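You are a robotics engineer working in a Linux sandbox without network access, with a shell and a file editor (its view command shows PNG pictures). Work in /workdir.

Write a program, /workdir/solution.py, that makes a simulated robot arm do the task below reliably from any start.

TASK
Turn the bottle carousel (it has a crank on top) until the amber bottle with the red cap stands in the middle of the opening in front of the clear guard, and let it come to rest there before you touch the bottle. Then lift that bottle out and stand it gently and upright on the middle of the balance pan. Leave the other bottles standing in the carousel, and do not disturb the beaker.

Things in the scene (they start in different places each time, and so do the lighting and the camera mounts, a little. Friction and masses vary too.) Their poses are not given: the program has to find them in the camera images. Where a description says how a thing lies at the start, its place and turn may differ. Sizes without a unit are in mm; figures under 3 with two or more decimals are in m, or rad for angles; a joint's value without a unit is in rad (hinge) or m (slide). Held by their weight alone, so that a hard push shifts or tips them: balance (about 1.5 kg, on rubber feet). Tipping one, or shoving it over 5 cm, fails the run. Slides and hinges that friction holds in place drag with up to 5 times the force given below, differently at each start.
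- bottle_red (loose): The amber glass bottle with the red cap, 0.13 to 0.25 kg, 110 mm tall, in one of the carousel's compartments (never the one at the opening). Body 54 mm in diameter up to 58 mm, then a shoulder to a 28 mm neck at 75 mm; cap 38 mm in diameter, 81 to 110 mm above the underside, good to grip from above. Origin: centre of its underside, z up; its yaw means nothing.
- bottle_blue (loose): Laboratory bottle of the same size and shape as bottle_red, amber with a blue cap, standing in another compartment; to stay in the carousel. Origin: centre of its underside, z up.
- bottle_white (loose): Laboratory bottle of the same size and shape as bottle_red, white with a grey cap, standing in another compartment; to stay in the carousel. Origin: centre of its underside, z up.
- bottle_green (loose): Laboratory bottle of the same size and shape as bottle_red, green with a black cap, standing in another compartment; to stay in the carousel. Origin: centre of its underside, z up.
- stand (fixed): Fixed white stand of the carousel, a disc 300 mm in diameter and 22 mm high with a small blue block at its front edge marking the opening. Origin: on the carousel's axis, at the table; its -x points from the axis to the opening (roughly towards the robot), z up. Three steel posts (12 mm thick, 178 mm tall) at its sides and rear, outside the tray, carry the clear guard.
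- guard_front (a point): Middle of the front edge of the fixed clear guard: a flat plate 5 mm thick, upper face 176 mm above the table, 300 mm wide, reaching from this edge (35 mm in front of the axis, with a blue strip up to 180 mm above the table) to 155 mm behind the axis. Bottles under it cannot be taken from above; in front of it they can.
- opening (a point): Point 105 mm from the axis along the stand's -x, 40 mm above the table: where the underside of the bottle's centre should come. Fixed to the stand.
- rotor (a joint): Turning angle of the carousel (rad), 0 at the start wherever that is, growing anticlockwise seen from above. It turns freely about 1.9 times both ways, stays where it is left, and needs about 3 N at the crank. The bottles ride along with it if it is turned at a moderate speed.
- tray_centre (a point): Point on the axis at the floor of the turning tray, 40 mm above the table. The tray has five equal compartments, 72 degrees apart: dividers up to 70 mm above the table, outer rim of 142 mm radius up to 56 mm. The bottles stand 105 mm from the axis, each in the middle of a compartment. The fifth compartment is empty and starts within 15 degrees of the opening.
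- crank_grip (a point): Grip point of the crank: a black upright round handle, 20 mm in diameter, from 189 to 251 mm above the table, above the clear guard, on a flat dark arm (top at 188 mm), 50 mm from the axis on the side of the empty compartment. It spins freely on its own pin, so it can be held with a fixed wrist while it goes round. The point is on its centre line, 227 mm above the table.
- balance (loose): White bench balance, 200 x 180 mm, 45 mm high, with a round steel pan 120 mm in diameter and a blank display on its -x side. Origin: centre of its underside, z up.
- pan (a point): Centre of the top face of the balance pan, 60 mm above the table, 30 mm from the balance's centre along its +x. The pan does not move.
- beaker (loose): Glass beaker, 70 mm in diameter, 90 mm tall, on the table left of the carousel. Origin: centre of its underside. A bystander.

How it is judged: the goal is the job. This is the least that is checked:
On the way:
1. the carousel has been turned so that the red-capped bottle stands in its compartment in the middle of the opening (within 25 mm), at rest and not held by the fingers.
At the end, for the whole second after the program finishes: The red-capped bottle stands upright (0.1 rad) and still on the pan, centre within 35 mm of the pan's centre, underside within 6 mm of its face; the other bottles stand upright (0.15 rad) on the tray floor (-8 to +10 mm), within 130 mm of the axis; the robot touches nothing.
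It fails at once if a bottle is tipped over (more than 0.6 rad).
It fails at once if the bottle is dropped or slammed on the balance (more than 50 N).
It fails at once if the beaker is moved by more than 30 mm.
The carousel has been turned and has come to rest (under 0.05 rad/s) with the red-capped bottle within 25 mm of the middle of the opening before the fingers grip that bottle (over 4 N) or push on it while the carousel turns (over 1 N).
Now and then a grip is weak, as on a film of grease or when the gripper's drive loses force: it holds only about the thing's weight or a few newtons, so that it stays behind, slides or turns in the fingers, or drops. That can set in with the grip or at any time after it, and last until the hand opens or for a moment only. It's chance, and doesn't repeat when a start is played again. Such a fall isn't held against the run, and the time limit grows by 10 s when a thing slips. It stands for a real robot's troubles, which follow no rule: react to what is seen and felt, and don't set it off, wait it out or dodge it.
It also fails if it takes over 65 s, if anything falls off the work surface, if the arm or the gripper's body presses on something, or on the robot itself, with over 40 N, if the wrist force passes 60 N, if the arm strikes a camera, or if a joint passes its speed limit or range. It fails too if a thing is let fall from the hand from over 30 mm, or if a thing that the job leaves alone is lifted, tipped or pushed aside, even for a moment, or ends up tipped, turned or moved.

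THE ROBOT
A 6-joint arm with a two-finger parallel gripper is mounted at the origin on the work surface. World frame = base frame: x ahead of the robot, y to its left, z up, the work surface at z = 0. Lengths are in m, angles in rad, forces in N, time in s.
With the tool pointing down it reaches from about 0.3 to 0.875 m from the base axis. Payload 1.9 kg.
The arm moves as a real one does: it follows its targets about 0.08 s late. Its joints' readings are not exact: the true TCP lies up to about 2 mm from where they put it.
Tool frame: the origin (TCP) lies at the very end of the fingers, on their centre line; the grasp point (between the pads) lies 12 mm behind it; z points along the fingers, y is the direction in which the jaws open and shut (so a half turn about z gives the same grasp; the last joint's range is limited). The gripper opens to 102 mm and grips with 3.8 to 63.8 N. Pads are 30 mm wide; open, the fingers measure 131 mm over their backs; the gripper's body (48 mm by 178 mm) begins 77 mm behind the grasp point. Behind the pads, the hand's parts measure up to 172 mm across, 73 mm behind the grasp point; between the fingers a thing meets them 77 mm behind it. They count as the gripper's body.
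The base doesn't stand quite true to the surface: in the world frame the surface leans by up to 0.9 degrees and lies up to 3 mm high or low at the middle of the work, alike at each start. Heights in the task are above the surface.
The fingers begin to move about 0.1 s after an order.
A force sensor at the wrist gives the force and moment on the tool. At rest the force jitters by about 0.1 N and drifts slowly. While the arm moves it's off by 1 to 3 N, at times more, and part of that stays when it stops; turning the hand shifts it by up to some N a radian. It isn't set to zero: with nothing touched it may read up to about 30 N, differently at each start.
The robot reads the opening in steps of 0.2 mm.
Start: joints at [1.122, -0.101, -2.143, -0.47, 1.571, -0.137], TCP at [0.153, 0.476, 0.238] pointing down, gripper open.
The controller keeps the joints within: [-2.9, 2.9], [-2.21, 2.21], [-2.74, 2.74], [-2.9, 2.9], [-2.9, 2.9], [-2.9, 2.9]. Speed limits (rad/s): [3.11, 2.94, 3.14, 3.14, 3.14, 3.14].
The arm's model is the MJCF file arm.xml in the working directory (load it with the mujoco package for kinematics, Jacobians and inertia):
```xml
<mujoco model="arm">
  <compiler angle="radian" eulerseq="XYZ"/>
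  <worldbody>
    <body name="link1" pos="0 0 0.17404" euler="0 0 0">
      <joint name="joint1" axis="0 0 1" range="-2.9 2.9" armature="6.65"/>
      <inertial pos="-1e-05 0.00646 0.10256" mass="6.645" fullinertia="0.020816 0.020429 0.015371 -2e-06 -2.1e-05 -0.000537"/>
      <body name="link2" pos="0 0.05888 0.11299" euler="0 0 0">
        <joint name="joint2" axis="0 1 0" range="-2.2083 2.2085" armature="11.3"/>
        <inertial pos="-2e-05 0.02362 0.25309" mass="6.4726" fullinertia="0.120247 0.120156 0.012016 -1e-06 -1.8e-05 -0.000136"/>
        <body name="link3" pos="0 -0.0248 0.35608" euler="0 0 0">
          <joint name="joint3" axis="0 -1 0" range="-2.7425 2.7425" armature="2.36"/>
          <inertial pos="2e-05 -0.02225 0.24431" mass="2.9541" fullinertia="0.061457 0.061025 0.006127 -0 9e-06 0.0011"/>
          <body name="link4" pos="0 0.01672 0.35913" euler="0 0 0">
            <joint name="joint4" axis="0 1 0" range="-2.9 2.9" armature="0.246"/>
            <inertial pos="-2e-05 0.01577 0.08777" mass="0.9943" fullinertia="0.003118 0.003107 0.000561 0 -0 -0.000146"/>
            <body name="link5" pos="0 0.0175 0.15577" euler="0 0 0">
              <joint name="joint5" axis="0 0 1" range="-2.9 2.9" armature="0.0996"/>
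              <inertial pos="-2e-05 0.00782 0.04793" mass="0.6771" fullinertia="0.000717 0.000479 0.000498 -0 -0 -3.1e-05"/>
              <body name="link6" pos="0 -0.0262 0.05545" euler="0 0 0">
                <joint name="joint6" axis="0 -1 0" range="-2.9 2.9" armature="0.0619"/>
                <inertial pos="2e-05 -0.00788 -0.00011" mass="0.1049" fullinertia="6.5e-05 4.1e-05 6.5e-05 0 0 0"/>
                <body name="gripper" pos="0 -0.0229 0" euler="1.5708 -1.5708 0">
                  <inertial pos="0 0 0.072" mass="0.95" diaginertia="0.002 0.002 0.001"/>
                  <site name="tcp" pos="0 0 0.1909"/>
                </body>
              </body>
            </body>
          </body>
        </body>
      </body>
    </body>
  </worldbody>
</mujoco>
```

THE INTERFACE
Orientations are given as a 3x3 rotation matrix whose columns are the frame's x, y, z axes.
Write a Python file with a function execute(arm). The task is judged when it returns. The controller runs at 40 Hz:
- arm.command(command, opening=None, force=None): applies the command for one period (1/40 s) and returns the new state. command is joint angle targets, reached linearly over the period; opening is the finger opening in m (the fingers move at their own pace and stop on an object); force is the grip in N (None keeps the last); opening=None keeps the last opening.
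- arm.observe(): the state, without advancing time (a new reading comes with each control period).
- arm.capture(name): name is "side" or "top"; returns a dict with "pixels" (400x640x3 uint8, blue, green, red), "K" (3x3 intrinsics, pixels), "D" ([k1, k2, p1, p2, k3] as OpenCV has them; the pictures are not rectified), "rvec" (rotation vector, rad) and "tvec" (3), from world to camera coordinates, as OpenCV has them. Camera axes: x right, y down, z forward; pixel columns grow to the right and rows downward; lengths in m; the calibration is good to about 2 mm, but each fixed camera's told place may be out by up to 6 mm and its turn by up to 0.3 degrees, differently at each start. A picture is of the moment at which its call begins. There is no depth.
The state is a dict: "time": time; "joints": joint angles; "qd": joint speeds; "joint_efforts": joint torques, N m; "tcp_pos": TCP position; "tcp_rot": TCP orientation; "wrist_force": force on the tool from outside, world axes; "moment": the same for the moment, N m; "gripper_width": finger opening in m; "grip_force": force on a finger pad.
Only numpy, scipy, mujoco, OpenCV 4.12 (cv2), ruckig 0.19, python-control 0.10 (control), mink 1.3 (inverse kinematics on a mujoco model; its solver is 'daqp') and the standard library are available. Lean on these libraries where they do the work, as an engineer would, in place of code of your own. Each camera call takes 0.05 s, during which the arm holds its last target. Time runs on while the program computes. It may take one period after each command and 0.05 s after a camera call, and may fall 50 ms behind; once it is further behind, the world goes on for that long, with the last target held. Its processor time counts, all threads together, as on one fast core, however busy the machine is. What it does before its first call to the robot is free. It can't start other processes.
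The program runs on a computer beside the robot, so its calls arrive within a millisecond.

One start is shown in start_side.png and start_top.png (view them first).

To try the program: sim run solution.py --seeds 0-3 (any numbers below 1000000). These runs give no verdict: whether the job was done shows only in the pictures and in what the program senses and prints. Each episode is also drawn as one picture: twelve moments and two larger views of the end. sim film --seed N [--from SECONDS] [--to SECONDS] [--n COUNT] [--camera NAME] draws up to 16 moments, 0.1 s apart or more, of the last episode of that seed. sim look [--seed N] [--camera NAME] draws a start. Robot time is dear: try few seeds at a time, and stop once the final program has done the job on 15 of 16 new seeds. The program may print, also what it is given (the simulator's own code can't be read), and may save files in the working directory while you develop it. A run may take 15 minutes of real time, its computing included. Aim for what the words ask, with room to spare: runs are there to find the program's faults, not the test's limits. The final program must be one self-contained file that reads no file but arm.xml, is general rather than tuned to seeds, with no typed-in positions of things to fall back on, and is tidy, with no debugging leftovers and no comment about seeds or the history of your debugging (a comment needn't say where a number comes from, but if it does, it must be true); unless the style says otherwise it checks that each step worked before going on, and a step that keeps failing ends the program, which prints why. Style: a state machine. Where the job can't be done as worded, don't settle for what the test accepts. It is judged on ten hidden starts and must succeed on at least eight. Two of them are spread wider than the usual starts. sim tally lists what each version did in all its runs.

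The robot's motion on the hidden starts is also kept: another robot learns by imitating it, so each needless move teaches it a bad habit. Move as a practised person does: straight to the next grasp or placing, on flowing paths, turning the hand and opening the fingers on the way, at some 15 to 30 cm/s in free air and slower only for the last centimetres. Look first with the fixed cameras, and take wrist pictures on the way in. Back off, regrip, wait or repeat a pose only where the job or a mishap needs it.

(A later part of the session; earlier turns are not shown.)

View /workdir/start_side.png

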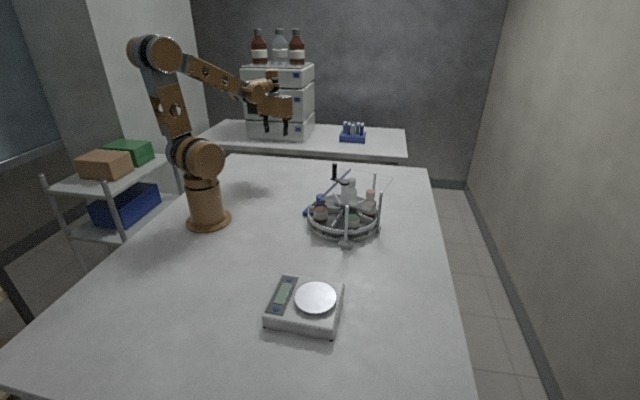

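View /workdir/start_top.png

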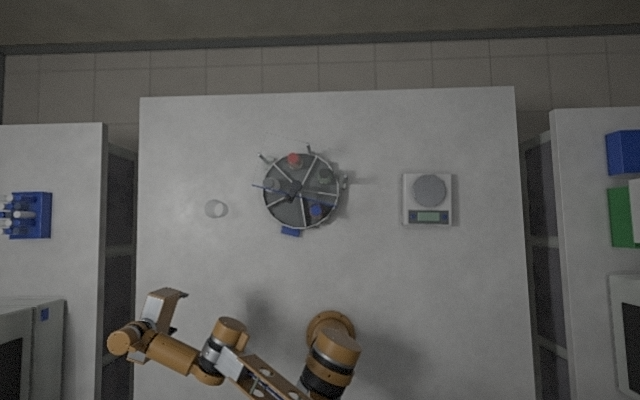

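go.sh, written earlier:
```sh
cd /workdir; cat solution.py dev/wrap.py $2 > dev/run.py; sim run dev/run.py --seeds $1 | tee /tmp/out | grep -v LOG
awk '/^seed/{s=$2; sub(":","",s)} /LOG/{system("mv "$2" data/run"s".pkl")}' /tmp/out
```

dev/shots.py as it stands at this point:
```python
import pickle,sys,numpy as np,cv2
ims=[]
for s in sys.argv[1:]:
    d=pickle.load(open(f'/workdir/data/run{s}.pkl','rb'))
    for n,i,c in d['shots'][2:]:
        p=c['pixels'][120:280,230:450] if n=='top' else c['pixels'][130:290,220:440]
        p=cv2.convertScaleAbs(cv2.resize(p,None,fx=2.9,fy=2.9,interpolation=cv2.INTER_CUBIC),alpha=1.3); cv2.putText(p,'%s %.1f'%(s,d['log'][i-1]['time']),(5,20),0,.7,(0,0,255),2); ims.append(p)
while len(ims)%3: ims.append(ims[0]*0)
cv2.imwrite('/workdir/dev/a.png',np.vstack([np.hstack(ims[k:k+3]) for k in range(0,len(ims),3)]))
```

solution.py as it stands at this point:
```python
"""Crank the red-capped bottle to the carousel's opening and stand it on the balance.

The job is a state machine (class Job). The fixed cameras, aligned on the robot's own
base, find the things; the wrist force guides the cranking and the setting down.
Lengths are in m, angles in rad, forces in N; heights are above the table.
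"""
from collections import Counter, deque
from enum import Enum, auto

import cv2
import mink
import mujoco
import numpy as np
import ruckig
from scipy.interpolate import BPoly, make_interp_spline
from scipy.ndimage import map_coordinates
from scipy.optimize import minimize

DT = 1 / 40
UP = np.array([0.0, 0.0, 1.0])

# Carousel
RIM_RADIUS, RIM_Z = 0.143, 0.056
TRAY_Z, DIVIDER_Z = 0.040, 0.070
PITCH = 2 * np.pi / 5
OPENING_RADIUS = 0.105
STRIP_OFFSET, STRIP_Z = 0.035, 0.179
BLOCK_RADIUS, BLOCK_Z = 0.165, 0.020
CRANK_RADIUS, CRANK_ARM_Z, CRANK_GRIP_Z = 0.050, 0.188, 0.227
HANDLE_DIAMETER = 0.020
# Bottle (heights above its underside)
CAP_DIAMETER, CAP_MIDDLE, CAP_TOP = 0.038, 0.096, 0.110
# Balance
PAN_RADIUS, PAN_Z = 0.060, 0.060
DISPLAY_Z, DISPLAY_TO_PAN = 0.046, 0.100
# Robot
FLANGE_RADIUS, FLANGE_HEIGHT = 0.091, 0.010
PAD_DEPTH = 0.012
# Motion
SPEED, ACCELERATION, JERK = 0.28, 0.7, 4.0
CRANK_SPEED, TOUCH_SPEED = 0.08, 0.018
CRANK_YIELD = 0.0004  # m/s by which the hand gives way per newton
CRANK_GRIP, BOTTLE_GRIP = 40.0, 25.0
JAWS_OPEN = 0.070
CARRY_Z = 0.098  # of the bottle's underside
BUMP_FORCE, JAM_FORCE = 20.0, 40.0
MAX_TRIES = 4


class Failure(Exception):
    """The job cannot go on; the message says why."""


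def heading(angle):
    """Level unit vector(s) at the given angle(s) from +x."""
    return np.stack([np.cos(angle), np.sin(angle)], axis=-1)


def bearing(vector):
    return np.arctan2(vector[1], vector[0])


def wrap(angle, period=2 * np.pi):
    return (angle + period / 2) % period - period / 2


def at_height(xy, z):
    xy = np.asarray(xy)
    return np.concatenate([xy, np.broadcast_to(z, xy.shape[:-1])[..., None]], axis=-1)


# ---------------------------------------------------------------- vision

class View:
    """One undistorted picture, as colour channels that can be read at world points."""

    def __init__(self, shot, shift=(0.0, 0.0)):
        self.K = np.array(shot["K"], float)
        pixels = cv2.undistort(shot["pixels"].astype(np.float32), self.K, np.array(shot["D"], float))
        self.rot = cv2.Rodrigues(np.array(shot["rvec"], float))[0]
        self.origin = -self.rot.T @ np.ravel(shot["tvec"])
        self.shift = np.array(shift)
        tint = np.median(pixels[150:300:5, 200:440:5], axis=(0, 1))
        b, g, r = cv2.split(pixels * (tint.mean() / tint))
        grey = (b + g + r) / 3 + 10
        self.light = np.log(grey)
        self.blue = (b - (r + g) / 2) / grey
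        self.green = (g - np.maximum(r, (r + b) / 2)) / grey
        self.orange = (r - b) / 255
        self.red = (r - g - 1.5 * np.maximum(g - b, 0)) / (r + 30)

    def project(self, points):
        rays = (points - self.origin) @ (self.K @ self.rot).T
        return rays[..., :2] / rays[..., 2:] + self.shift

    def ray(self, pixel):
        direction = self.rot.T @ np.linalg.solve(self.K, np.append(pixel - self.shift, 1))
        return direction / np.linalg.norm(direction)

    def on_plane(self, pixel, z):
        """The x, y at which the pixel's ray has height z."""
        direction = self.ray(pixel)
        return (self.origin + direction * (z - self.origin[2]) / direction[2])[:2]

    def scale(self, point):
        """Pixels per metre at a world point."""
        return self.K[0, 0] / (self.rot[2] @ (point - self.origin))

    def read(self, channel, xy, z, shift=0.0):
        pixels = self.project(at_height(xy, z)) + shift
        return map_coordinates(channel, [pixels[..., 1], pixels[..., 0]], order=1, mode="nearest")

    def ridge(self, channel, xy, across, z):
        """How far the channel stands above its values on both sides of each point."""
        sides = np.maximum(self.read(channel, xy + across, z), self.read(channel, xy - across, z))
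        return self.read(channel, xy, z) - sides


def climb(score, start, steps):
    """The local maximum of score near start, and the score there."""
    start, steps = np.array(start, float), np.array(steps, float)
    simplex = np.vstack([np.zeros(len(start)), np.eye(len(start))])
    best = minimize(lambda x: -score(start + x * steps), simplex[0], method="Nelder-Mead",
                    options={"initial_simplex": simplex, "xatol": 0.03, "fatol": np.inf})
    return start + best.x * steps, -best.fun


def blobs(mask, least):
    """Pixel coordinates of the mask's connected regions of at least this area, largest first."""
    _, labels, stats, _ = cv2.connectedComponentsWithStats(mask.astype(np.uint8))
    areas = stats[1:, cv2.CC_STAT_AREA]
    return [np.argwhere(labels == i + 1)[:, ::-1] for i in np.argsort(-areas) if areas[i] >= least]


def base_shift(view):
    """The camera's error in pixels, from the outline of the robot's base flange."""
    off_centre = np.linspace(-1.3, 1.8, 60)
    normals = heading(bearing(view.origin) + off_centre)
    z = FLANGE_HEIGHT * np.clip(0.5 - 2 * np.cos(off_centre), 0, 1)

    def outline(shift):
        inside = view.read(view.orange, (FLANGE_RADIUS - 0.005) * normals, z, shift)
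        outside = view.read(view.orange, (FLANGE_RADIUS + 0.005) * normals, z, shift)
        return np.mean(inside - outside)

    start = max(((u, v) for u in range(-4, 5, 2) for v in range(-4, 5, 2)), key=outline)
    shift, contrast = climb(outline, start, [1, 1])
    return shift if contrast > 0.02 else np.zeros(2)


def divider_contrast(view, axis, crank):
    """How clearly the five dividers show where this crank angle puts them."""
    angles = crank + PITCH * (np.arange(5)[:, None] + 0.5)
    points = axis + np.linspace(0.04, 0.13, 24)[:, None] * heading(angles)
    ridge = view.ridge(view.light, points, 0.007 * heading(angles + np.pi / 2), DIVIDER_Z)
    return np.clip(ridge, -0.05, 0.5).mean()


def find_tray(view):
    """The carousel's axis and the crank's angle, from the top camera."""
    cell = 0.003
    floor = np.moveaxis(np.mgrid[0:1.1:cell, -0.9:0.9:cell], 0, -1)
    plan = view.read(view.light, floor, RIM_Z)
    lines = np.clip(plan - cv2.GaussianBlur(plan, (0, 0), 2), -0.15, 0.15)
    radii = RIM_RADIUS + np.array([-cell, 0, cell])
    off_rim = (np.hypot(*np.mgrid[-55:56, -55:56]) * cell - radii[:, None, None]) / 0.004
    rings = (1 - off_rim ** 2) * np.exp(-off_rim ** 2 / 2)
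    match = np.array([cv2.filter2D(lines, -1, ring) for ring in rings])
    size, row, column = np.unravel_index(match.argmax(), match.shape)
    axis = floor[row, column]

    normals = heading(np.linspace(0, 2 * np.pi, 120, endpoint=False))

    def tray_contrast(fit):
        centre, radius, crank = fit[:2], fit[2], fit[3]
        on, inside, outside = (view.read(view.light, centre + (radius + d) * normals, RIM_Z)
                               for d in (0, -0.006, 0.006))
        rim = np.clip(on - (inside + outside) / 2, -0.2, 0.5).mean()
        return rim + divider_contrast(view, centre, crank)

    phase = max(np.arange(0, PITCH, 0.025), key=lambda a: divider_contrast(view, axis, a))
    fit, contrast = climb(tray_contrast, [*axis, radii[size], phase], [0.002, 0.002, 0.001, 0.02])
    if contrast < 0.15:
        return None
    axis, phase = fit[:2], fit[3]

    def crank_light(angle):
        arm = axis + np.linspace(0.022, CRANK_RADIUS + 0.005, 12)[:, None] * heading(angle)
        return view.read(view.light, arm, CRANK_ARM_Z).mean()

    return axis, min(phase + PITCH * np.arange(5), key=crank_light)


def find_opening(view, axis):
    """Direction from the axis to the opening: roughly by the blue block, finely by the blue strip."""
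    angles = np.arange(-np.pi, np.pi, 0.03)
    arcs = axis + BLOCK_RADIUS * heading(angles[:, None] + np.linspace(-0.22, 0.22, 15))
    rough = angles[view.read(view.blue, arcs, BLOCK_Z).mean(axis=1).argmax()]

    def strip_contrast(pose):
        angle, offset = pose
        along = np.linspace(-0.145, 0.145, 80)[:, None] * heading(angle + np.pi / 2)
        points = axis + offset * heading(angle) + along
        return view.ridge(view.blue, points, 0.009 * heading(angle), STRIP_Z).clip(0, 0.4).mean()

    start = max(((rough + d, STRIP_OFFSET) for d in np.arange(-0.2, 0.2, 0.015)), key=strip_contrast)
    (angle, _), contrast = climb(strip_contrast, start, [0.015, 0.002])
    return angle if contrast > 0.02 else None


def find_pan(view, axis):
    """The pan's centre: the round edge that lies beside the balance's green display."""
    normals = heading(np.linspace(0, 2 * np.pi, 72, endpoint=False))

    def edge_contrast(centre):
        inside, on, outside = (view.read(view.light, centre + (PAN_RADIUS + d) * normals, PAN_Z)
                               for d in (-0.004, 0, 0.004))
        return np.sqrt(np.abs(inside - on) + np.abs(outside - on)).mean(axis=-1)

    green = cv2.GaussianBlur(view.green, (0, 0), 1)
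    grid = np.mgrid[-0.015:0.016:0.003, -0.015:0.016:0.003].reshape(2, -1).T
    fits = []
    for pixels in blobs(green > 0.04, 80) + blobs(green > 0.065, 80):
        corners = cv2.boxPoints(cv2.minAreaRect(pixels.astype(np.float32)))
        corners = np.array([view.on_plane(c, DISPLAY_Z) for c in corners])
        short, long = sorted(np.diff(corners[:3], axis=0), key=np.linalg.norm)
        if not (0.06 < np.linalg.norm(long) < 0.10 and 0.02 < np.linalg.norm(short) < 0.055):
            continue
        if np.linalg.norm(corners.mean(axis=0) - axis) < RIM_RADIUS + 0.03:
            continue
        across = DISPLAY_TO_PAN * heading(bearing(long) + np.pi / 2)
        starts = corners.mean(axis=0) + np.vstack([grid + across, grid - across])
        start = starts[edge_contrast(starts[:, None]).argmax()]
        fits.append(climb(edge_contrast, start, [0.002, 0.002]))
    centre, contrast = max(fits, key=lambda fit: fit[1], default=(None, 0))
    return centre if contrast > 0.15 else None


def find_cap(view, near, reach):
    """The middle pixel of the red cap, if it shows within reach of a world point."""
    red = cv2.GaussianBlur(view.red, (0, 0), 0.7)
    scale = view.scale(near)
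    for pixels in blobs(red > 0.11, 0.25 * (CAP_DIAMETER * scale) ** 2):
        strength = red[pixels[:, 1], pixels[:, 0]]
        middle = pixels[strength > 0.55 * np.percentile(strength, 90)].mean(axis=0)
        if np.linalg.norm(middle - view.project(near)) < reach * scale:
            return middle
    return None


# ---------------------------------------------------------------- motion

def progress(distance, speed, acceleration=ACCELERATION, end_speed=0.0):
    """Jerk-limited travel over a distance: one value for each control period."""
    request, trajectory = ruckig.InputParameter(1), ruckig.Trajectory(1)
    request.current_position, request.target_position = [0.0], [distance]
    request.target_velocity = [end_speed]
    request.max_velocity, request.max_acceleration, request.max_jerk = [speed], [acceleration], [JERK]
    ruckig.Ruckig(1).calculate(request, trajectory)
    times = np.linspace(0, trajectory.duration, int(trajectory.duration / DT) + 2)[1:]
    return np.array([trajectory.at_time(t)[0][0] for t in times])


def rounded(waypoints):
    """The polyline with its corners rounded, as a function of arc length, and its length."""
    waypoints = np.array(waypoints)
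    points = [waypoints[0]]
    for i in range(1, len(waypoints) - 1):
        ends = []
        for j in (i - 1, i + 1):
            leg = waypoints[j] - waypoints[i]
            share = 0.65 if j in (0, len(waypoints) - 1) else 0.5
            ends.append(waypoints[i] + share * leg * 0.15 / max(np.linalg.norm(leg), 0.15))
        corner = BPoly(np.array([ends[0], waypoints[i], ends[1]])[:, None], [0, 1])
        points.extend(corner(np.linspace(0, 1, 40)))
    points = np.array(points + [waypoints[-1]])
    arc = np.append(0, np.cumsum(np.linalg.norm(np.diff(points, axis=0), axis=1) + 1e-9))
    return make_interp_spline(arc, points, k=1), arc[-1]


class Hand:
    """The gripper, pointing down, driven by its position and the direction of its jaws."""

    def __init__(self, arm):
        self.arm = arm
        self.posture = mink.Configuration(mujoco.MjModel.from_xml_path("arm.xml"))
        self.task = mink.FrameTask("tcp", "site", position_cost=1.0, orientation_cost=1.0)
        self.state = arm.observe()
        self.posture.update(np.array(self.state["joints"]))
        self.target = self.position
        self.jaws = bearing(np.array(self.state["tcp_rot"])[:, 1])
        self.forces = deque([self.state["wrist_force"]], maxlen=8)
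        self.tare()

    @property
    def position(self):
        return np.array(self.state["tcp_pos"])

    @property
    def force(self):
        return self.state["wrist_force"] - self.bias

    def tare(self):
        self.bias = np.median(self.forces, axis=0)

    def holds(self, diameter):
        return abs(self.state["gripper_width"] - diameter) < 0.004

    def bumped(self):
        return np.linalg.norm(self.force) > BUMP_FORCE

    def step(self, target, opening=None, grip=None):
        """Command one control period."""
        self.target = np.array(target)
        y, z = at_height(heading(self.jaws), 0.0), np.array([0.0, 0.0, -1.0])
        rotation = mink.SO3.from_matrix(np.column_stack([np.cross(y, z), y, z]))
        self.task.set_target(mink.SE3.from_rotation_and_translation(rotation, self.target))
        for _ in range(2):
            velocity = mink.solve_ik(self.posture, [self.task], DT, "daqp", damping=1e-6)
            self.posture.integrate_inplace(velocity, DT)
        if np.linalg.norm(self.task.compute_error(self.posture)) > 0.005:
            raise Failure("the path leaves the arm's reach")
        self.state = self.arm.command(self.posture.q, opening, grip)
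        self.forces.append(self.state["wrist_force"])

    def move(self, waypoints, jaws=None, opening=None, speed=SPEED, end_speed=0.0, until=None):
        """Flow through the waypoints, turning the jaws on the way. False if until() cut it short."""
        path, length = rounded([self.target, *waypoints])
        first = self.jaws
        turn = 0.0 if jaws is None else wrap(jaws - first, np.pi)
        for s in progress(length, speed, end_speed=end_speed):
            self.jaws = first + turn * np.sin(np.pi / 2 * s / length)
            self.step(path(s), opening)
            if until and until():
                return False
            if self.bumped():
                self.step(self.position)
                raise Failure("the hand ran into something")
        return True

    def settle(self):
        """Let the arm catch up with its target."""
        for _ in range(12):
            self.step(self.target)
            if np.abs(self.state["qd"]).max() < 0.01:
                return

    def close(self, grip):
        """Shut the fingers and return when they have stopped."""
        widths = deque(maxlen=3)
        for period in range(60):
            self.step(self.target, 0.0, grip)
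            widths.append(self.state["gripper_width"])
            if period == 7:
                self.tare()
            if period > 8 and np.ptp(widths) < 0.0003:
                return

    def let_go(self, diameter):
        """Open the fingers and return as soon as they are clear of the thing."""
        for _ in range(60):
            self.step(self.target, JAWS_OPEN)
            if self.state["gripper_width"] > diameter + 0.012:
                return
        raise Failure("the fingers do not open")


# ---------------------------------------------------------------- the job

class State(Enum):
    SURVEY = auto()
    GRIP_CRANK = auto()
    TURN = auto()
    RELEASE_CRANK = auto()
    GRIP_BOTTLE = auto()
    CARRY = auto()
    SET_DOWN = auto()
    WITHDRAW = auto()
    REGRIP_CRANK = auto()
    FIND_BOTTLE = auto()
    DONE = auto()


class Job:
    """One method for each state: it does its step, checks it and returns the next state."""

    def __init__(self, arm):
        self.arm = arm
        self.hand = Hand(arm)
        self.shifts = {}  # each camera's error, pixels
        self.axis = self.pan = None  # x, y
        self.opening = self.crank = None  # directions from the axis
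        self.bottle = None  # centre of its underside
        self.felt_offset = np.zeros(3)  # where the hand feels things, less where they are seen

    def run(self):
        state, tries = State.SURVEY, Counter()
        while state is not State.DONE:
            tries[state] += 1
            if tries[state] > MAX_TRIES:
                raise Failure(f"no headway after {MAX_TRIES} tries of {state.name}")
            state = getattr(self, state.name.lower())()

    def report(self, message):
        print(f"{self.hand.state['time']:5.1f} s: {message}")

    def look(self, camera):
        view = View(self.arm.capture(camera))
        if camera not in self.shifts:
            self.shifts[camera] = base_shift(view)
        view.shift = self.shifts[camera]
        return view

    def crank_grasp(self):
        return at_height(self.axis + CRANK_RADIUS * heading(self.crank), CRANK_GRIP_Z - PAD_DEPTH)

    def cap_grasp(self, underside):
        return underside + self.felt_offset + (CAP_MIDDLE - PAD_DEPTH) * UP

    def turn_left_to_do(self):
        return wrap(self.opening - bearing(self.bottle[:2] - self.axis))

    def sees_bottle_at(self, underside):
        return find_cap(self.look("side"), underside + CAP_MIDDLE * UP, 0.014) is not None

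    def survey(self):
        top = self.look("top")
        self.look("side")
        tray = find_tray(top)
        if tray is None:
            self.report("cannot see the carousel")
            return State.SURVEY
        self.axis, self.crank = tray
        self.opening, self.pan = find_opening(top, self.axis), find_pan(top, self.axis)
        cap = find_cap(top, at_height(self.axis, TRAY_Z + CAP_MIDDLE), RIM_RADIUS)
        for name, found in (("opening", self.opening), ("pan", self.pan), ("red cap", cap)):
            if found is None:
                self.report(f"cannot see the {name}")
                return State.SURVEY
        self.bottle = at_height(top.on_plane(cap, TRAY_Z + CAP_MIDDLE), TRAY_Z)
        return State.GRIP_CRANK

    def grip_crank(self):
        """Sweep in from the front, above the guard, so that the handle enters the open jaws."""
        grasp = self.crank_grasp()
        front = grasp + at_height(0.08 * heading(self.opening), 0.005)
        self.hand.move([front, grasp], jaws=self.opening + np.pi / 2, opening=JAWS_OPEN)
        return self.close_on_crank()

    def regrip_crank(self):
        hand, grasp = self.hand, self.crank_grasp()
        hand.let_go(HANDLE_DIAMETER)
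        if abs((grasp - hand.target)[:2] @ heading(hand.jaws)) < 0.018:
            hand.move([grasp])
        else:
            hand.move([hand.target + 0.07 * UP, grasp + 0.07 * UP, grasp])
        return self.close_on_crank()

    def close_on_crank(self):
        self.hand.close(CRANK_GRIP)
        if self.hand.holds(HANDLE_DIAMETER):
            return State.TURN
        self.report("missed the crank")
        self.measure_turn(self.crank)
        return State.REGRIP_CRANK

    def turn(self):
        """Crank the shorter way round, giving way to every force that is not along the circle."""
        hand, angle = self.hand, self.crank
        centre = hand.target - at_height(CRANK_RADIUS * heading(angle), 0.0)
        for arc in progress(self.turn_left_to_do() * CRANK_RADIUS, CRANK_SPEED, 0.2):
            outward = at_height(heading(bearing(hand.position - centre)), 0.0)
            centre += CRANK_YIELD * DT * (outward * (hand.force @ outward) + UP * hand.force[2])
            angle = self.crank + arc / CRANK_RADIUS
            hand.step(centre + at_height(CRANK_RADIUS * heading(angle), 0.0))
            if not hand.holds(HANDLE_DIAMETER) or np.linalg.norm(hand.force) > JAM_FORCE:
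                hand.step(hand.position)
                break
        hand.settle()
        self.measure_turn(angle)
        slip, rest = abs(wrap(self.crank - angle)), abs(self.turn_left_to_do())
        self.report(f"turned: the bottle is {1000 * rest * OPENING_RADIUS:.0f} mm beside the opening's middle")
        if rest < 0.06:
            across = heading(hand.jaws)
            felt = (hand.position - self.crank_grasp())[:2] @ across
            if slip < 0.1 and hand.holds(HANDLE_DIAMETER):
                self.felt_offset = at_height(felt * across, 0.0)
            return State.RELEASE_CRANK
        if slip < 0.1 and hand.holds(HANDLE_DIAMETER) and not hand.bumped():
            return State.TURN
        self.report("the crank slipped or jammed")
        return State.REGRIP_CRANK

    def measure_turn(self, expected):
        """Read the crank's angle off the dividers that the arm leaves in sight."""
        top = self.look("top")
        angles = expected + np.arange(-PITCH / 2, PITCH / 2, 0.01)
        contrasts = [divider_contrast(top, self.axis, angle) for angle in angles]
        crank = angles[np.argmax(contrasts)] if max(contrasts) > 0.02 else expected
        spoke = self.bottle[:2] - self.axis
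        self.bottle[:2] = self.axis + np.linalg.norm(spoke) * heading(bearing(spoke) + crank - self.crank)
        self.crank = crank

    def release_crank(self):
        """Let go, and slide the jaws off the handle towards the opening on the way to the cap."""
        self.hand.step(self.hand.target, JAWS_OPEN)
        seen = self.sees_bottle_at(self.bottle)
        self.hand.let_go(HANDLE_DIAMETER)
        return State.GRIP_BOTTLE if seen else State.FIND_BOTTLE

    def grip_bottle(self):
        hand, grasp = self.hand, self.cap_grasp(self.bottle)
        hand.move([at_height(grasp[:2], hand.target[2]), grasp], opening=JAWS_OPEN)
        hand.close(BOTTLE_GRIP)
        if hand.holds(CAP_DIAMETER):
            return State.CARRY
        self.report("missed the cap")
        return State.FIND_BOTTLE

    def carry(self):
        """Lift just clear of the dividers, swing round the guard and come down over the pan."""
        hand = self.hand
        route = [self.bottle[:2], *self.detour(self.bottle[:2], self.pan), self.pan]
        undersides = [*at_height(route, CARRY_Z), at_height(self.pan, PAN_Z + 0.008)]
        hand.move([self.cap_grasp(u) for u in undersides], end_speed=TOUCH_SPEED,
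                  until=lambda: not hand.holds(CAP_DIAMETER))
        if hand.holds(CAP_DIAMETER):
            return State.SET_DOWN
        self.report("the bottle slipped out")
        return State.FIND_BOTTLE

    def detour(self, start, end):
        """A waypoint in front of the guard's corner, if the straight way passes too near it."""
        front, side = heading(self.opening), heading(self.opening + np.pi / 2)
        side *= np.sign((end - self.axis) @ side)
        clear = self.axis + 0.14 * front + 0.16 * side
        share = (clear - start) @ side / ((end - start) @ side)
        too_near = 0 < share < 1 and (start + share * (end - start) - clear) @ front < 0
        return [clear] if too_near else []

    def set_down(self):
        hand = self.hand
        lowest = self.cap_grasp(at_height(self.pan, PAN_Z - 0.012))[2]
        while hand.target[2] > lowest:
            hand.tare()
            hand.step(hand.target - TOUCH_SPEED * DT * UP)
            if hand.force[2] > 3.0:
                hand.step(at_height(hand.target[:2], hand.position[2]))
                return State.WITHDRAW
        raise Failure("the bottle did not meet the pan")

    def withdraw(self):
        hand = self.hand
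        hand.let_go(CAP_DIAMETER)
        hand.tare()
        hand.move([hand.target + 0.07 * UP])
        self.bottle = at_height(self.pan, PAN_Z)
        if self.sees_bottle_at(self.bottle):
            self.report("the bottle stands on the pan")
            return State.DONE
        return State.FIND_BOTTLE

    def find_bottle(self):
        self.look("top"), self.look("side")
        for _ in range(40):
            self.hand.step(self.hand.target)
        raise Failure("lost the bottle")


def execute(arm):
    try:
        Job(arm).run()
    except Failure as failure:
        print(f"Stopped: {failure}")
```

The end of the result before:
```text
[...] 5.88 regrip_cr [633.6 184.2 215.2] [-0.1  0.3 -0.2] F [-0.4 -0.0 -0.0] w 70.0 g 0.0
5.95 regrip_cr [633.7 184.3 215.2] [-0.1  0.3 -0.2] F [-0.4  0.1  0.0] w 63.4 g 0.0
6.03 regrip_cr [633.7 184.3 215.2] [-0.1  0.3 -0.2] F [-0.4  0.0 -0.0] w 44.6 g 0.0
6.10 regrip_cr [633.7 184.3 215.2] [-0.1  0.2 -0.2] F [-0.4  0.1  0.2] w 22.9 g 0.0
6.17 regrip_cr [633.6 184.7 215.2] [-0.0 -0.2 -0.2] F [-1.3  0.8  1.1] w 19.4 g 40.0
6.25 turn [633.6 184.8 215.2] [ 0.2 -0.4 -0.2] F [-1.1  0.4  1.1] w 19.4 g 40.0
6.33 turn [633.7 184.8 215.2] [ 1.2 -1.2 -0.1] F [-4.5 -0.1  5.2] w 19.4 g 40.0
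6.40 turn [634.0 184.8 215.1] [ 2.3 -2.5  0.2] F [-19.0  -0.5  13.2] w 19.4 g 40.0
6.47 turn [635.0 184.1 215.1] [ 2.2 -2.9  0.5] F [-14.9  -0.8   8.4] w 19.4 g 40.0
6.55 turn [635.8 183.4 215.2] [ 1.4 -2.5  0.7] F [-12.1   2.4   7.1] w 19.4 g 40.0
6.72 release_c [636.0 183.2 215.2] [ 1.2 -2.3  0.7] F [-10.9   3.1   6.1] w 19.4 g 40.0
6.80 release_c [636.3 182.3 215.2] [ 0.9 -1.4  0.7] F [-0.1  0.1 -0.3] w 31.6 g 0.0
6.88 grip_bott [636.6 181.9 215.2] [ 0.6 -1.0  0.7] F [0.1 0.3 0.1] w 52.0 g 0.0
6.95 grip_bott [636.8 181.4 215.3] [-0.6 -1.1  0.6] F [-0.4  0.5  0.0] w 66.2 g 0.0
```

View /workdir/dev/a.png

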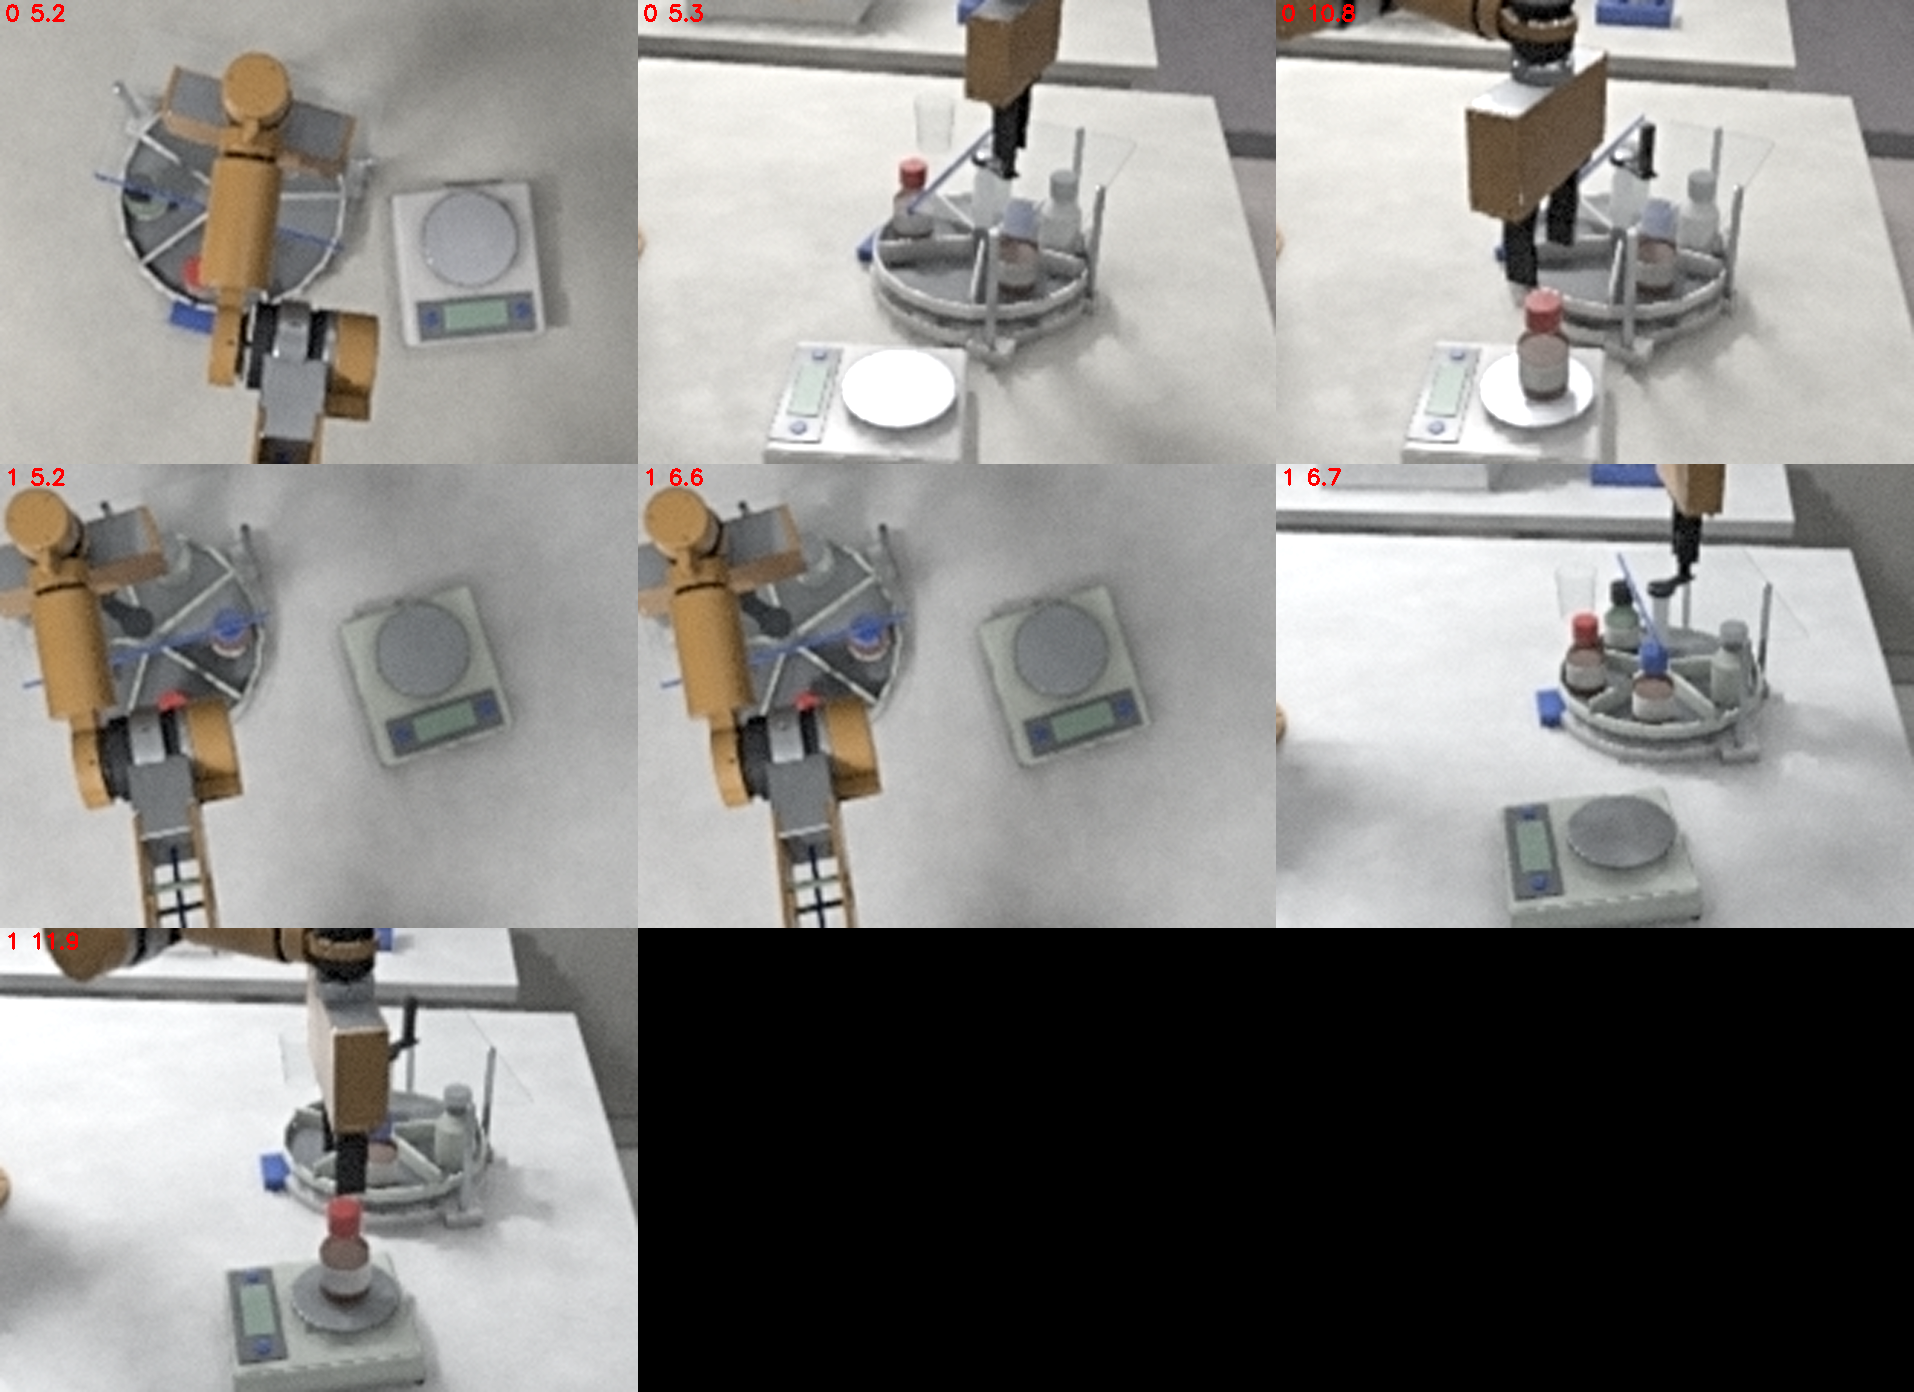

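```bash
cd /workdir; python - <<'E'
s=open('solution.py').read()
def rep(a,b,new):
    global s
    i=s.index(a); j=s.index(b,i); s=s[:i]+new+s[j:]
s=s.replace("CRANK_SPEED, TOUCH_SPEED = 0.08, 0.018\n","CRANK_SPEED, LANDING_SPEED, TOUCH_SPEED = 0.08, 0.055, 0.016\nLANDING_HEIGHT = 0.020\n")
s=s.replace("PAD_DEPTH = 0.012\n","PAD_DEPTH = 0.012\nLAG_PERIODS = 3\n")
s=s.replace("        self.target = self.position\n","        self.target, self.stride = self.position, np.zeros(3)\n")
s=s.replace("        self.target = np.array(target)\n","        self.target, self.stride = np.array(target), target - self.target\n")
s=s.replace("    def settle(self):",'''    def brake(self):
        for share in (0.85, 0.8, 0.7, 0.6, 0.5, 0.0):
            self.step(self.target + share * self.stride)

    def settle(self):''')
rep("    def sees_bottle_at","    def survey",'''    def cap_error(self, tolerance):
        """Pixels by which the side camera sees the cap off its expected place; None if it is not there."""
        side, cap = self.look("side"), self.bottle + CAP_MIDDLE * UP
        pixel = find_cap(side, cap, tolerance)
        return None if pixel is None else pixel - side.project(cap)

''')
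rep("    def turn(self)","    def measure_turn",'''    def turn(self):
        """Crank the shorter way round, then check the result before letting go."""
        hand = self.hand
        felt_angle = self.wind(self.turn_left_to_do())
        self.measure_turn(felt_angle)
        held = hand.holds(HANDLE_DIAMETER) and abs(self.crank - felt_angle) < 0.15
        rest = abs(self.turn_left_to_do()) * OPENING_RADIUS
        self.report(f"turned: the bottle is {1000 * rest:.0f} mm beside the opening's middle")
        if rest > 0.009:
            if held and not hand.bumped():
                return State.TURN
            self.report("the crank slipped or jammed")
            return State.REGRIP_CRANK
        if held:
            across = at_height(heading(hand.jaws), 0.0)
            self.felt_offset = across * ((hand.position - self.crank_grasp()) @ across)
        return State.RELEASE_CRANK

    def wind(self, angle):
        """Take the handle round by an angle and return the crank's direction as the hand feels it.

        The hand gives way to forces off the circle, and its target leads by as much as the
        crank's drag bends the arm.
        """
        hand, lead = self.hand, 0.0
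        centre = hand.position - at_height(CRANK_RADIUS * heading(self.crank), 0.0)
        plan = self.crank + progress(angle * CRANK_RADIUS, CRANK_SPEED, 0.2) / CRANK_RADIUS
        due = np.append(np.full(LAG_PERIODS + 1, self.crank), plan)
        for planned, expected in zip(plan, due):
            actual = bearing(hand.position - centre)
            outward = at_height(heading(actual), 0.0)
            centre += CRANK_YIELD * DT * (outward * (hand.force @ outward) + UP * hand.force[2])
            lead += 2.0 * DT * wrap(expected - actual)
            hand.step(centre + at_height(CRANK_RADIUS * heading(planned + lead), 0.0))
            if not hand.holds(HANDLE_DIAMETER) or np.linalg.norm(hand.force) > JAM_FORCE:
                hand.step(hand.position)
                break
        hand.settle()
        return bearing(hand.position - centre)

''')
rep("    def release_crank","    def detour",'''    def release_crank(self):
        """Let go of the crank; the cap, seen at the opening, also ties the side camera to the top one."""
        self.hand.step(self.hand.position, JAWS_OPEN)
        error = self.cap_error(0.015)
        self.hand.let_go(HANDLE_DIAMETER)
        if error is None:
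            self.report("the bottle is not seen at the opening")
            return State.FIND_BOTTLE
        self.shifts["side"] += error
        return State.GRIP_BOTTLE

    def grip_bottle(self):
        """Go level to above the cap, which slides the open jaws off the crank, and curve down onto it."""
        hand, grasp = self.hand, self.cap_grasp(self.bottle)
        hand.move([at_height(grasp[:2], hand.target[2]), grasp], opening=JAWS_OPEN)
        hand.close(BOTTLE_GRIP)
        if hand.holds(CAP_DIAMETER):
            return State.CARRY
        self.report("missed the cap")
        return State.FIND_BOTTLE

    def carry(self):
        """Lift just clear of the dividers, swing round the guard and come down over the pan."""
        hand = self.hand
        route = [self.bottle[:2], *self.detour(self.bottle[:2], self.pan), self.pan]
        undersides = [*at_height(route, CARRY_Z), at_height(self.pan, PAN_Z + LANDING_HEIGHT)]
        waypoints = [self.cap_grasp(underside) for underside in undersides]

        def dropped_or_landed():
            over_pan = np.linalg.norm((hand.position - waypoints[-1])[:2]) < 0.015
            return not hand.holds(CAP_DIAMETER) or (over_pan and hand.force[2] > 2 * TOUCH_FORCE)

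        arrived = hand.move(waypoints, end_speed=LANDING_SPEED, until=dropped_or_landed)
        if hand.holds(CAP_DIAMETER):
            if not arrived:
                hand.step(hand.position)
            return State.SET_DOWN
        self.report("the bottle slipped out")
        hand.brake()
        hand.let_go(CAP_DIAMETER)
        return State.FIND_BOTTLE if self.cap_error(0.005) is None else State.GRIP_BOTTLE

''')
rep("    def set_down","\n\ndef execute",'''    def set_down(self):
        """Sink ever more slowly until the pan pushes back, or the cap has slid up in a weak grip."""
        hand = self.hand
        standing = self.cap_grasp(at_height(self.pan, PAN_Z))[2]
        hand.tare()
        pushes = 0
        while pushes < 2 and hand.target[2] > standing - 0.012:
            speed = max(TOUCH_SPEED, LANDING_SPEED * min(1, (hand.target[2] - standing) / LANDING_HEIGHT))
            hand.step(hand.target - speed * DT * UP)
            if not hand.holds(CAP_DIAMETER):
                self.report("the bottle slipped out over the pan")
                break
            pushes = pushes + 1 if hand.force[2] > TOUCH_FORCE else 0
        hand.step(at_height(hand.target[:2], hand.position[2]))
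        self.bottle = at_height(self.pan, PAN_Z)
        return State.WITHDRAW

    def withdraw(self):
        self.hand.let_go(CAP_DIAMETER)
        self.hand.move([self.hand.target + 0.08 * UP])
        if self.cap_error(0.012) is None:
            self.report("the bottle is not seen on the pan's middle")
            return State.FIND_BOTTLE
        return State.DONE

    def find_bottle(self):
        """Swing the arm out of the top camera's way and locate the cap with both cameras."""
        hand = self.hand
        hand.let_go(CAP_DIAMETER)
        lost_at = hand.target
        aside = 0.42 * heading(bearing(lost_at) + 0.6)
        hand.move(at_height([lost_at[:2], aside], CLEAR_Z))
        top, side = self.look("top"), self.look("side")
        pixels = [find_cap(view, lost_at, 0.35) for view in (top, side)]
        if any(pixel is None for pixel in pixels):
            raise Failure("the red cap is out of sight")
        rays = np.column_stack([top.ray(pixels[0]), -side.ray(pixels[1])])
        cap = top.origin + rays[:, 0] * np.linalg.lstsq(rays, side.origin - top.origin)[0][0]

        off_pan = np.linalg.norm(cap[:2] - self.pan)
        on_tray = np.linalg.norm(cap[:2] - self.axis) < RIM_RADIUS
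        floors = [TRAY_Z] if on_tray else [PAN_Z] if off_pan < PAN_RADIUS else [0.0, DISPLAY_Z]
        floor = min(floors, key=lambda z: abs(cap[2] - CAP_MIDDLE - z))
        if abs(cap[2] - CAP_MIDDLE - floor) > 0.015:
            raise Failure("the bottle has fallen over")
        self.bottle = at_height(cap[:2], floor)
        if off_pan < 0.015:
            return State.DONE
        if on_tray and abs(self.turn_left_to_do()) * OPENING_RADIUS > 0.018:
            return State.SURVEY
        return State.GRIP_BOTTLE
''')
s=s.replace("BUMP_FORCE, JAM_FORCE = 20.0, 40.0","CLEAR_Z = 0.29  # the fingertips pass over everything\nTOUCH_FORCE, BUMP_FORCE, JAM_FORCE = 3.5, 25.0, 40.0")
s=s.replace("            state = getattr(self, state.name.lower())()\n","            state = getattr(self, state.name.lower())()\n        self.report(\"the bottle stands on the pan\")\n")
open('solution.py','w').write(s)
E
cat > dev/summ.py <<'E'
import pickle,sys; sys.path.insert(0,'/workdir')
from solution import *
import itertools
np.set_printoptions(precision=1,suppress=True,linewidth=200,floatmode='fixed')
for s in sys.argv[1:]:
    d=pickle.load(open(f'/workdir/data/run{s}.pkl','rb')); L=d['log']; I=d['info']; f0=L[0]['wrist_force']; o=[]
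    for n,g in itertools.groupby(L,key=lambda l:l['name']):
        g=list(g); t='%s F%.0f'%(n[:6],max(np.linalg.norm(l['wrist_force']-f0) for l in g))
        if n in('turn','carry','set_down'): t+=' g%.0f'%min(l['grip_force'] for l in g)
        if n=='set_down': t+=' z%.1f'%(g[-1]['tcp_pos'][2]*1e3-144)
        o.append(t)
    v=View(d['shots'][-1][2],I['shifts']['side']); P=at_height(I['pan'],.156); px=find_cap(v,P,.1)
    v0=View(d['shots'][1][2],I['shifts']['side']); nn=heading(np.linspace(0,6.28,60))
    pc=climb(lambda c:np.sqrt(np.abs(v0.read(v0.light,c+.056*nn,.06)-v0.read(v0.light,c+.064*nn,.06))).mean(),I['pan'],[.003,.003])[0]
    print(s,' | '.join(o),'side-top px',I['shifts']['side']-base_shift(View(d['shots'][1][2])),'cap-pan(side)',None if px is None else (v.on_plane(px,.156)-pc)*1e3,'chk',None if px is None else (px-v.project(P))/v.scale(P)*1e3)
E
bash dev/go.sh 1-6; python dev/summ.py 1 2 3 4 5 6
```

```text
seed 1: ran (12.15 s)
  peaks (forces smoothed over 0.04 s; joint_speed as a share of its limit): {'wrist_N': 21.32, 'joint_speed': 0.28}
  printed:
      5.1 s: turned: the bottle is 5 mm beside the opening's middle
     10.8 s: the bottle stands on the pan
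    felt [-0.   0.1 -0. ]
seed 2: ran (12.74 s, 0.07 s of it while the program computed)
  peaks (forces smoothed over 0.04 s; joint_speed as a share of its limit): {'wrist_N': 9.13, 'joint_speed': 0.27}
  printed:
      5.0 s: turned: the bottle is 2 mm beside the opening's middle
     11.4 s: the bottle stands on the pan
    felt [-0.1 -0.6  0. ]
seed 3: ran (11.2 s, 0.1 s of it while the program computed)
  peaks (forces smoothed over 0.04 s; joint_speed as a share of its limit): {'wrist_N': 8.97, 'joint_speed': 0.29}
  printed:
      4.3 s: turned: the bottle is 0 mm beside the opening's middle
      9.8 s: the bottle stands on the pan
    felt [-0.   0.3 -0. ]
seed 4: ran (12.05 s, 0.12 s of it while the program computed)
  peaks (forces smoothed over 0.04 s; joint_speed as a share of its limit): {'wrist_N': 16.39, 'joint_speed': 0.26}
  printed:
      4.8 s: turned: the bottle is 4 mm beside the opening's middle
     10.7 s: the bottle stands on the pan
    felt [ 0.9  3.4 -0. ]
seed 5: ran (11.38 s, 0.11 s of it while the program computed)
  peaks (forces smoothed over 0.04 s; joint_speed as a share of its limit): {'wrist_N': 19.25, 'joint_speed': 0.28}
  printed:
      4.6 s: turned: the bottle is 1 mm beside the opening's middle
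     10.0 s: the bottle stands on the pan
    felt [ 0.3  2.4 -0. ]
seed 6: ran (12.07 s)
  peaks (forces smoothed over 0.04 s; joint_speed as a share of its limit): {'wrist_N': 11.91, 'joint_speed': 0.27}
  printed:
      4.9 s: turned: the bottle is 1 mm beside the opening's middle
     10.7 s: the bottle stands on the pan
    felt [-0.1 -0.9  0. ]
seed 1 drawn, picture: /workdir/pics/film_12_1.png
seed 2 drawn, picture: /workdir/pics/film_12_2.png
seed 3 drawn, picture: /workdir/pics/film_12_3.png
seed 4 drawn, picture: /workdir/pics/film_12_4.png
seed 5 drawn, picture: /workdir/pics/film_12_5.png
seed 6 drawn, picture: /workdir/pics/film_12_6.png
6 run
1 grip_c F3 | turn F22 g40 | releas F11 | grip_b F3 | carry F4 g25 | set_do F5 g25 z1.3 | withdr F9 side-top px [0.8 1.1] cap-pan(side) [-1.3  6.1] chk [-0.2 -0.9]
2 grip_c F4 | turn F10 g40 | releas F5 | grip_b F4 | carry F5 g25 | set_do F6 g25 z1.1 | withdr F8 side-top px [-0.3  0.5] cap-pan(side) [-0.3 -5.0] chk [ 0.9 -1.2]
3 grip_c F5 | turn F10 g40 | releas F3 | grip_b F4 | carry F4 g25 | set_do F8 g25 z1.2 | withdr F11 side-top px [0.1 1.6] cap-pan(side) [-0.2 -1.8] chk [-0.1 -3.9]
4 grip_c F25 | turn F18 g40 | releas F8 | grip_b F4 | carry F4 g25 | set_do F6 g25 z1.5 | withdr F8 side-top px [1.0 0.2] cap-pan(side) [-6.2  5.3] chk [ 0.9 -1.7]
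5 grip_c F17 | turn F21 g40 | releas F9 | grip_b F3 | carry F5 g25 | set_do F7 g25 z0.8 | withdr F11 side-top px [0.5 0.9] cap-pan(side) [ 1.1 -5.3] chk [1.0 0.8]
6 grip_c F5 | turn F13 g40 | releas F4 | grip_b F4 | carry F5 g25 | set_do F6 g25 z0.9 | withdr F10 side-top px [0.1 0.9] cap-pan(side) [ 1.2 -1.9] chk [ 1.3 -0.7]
```

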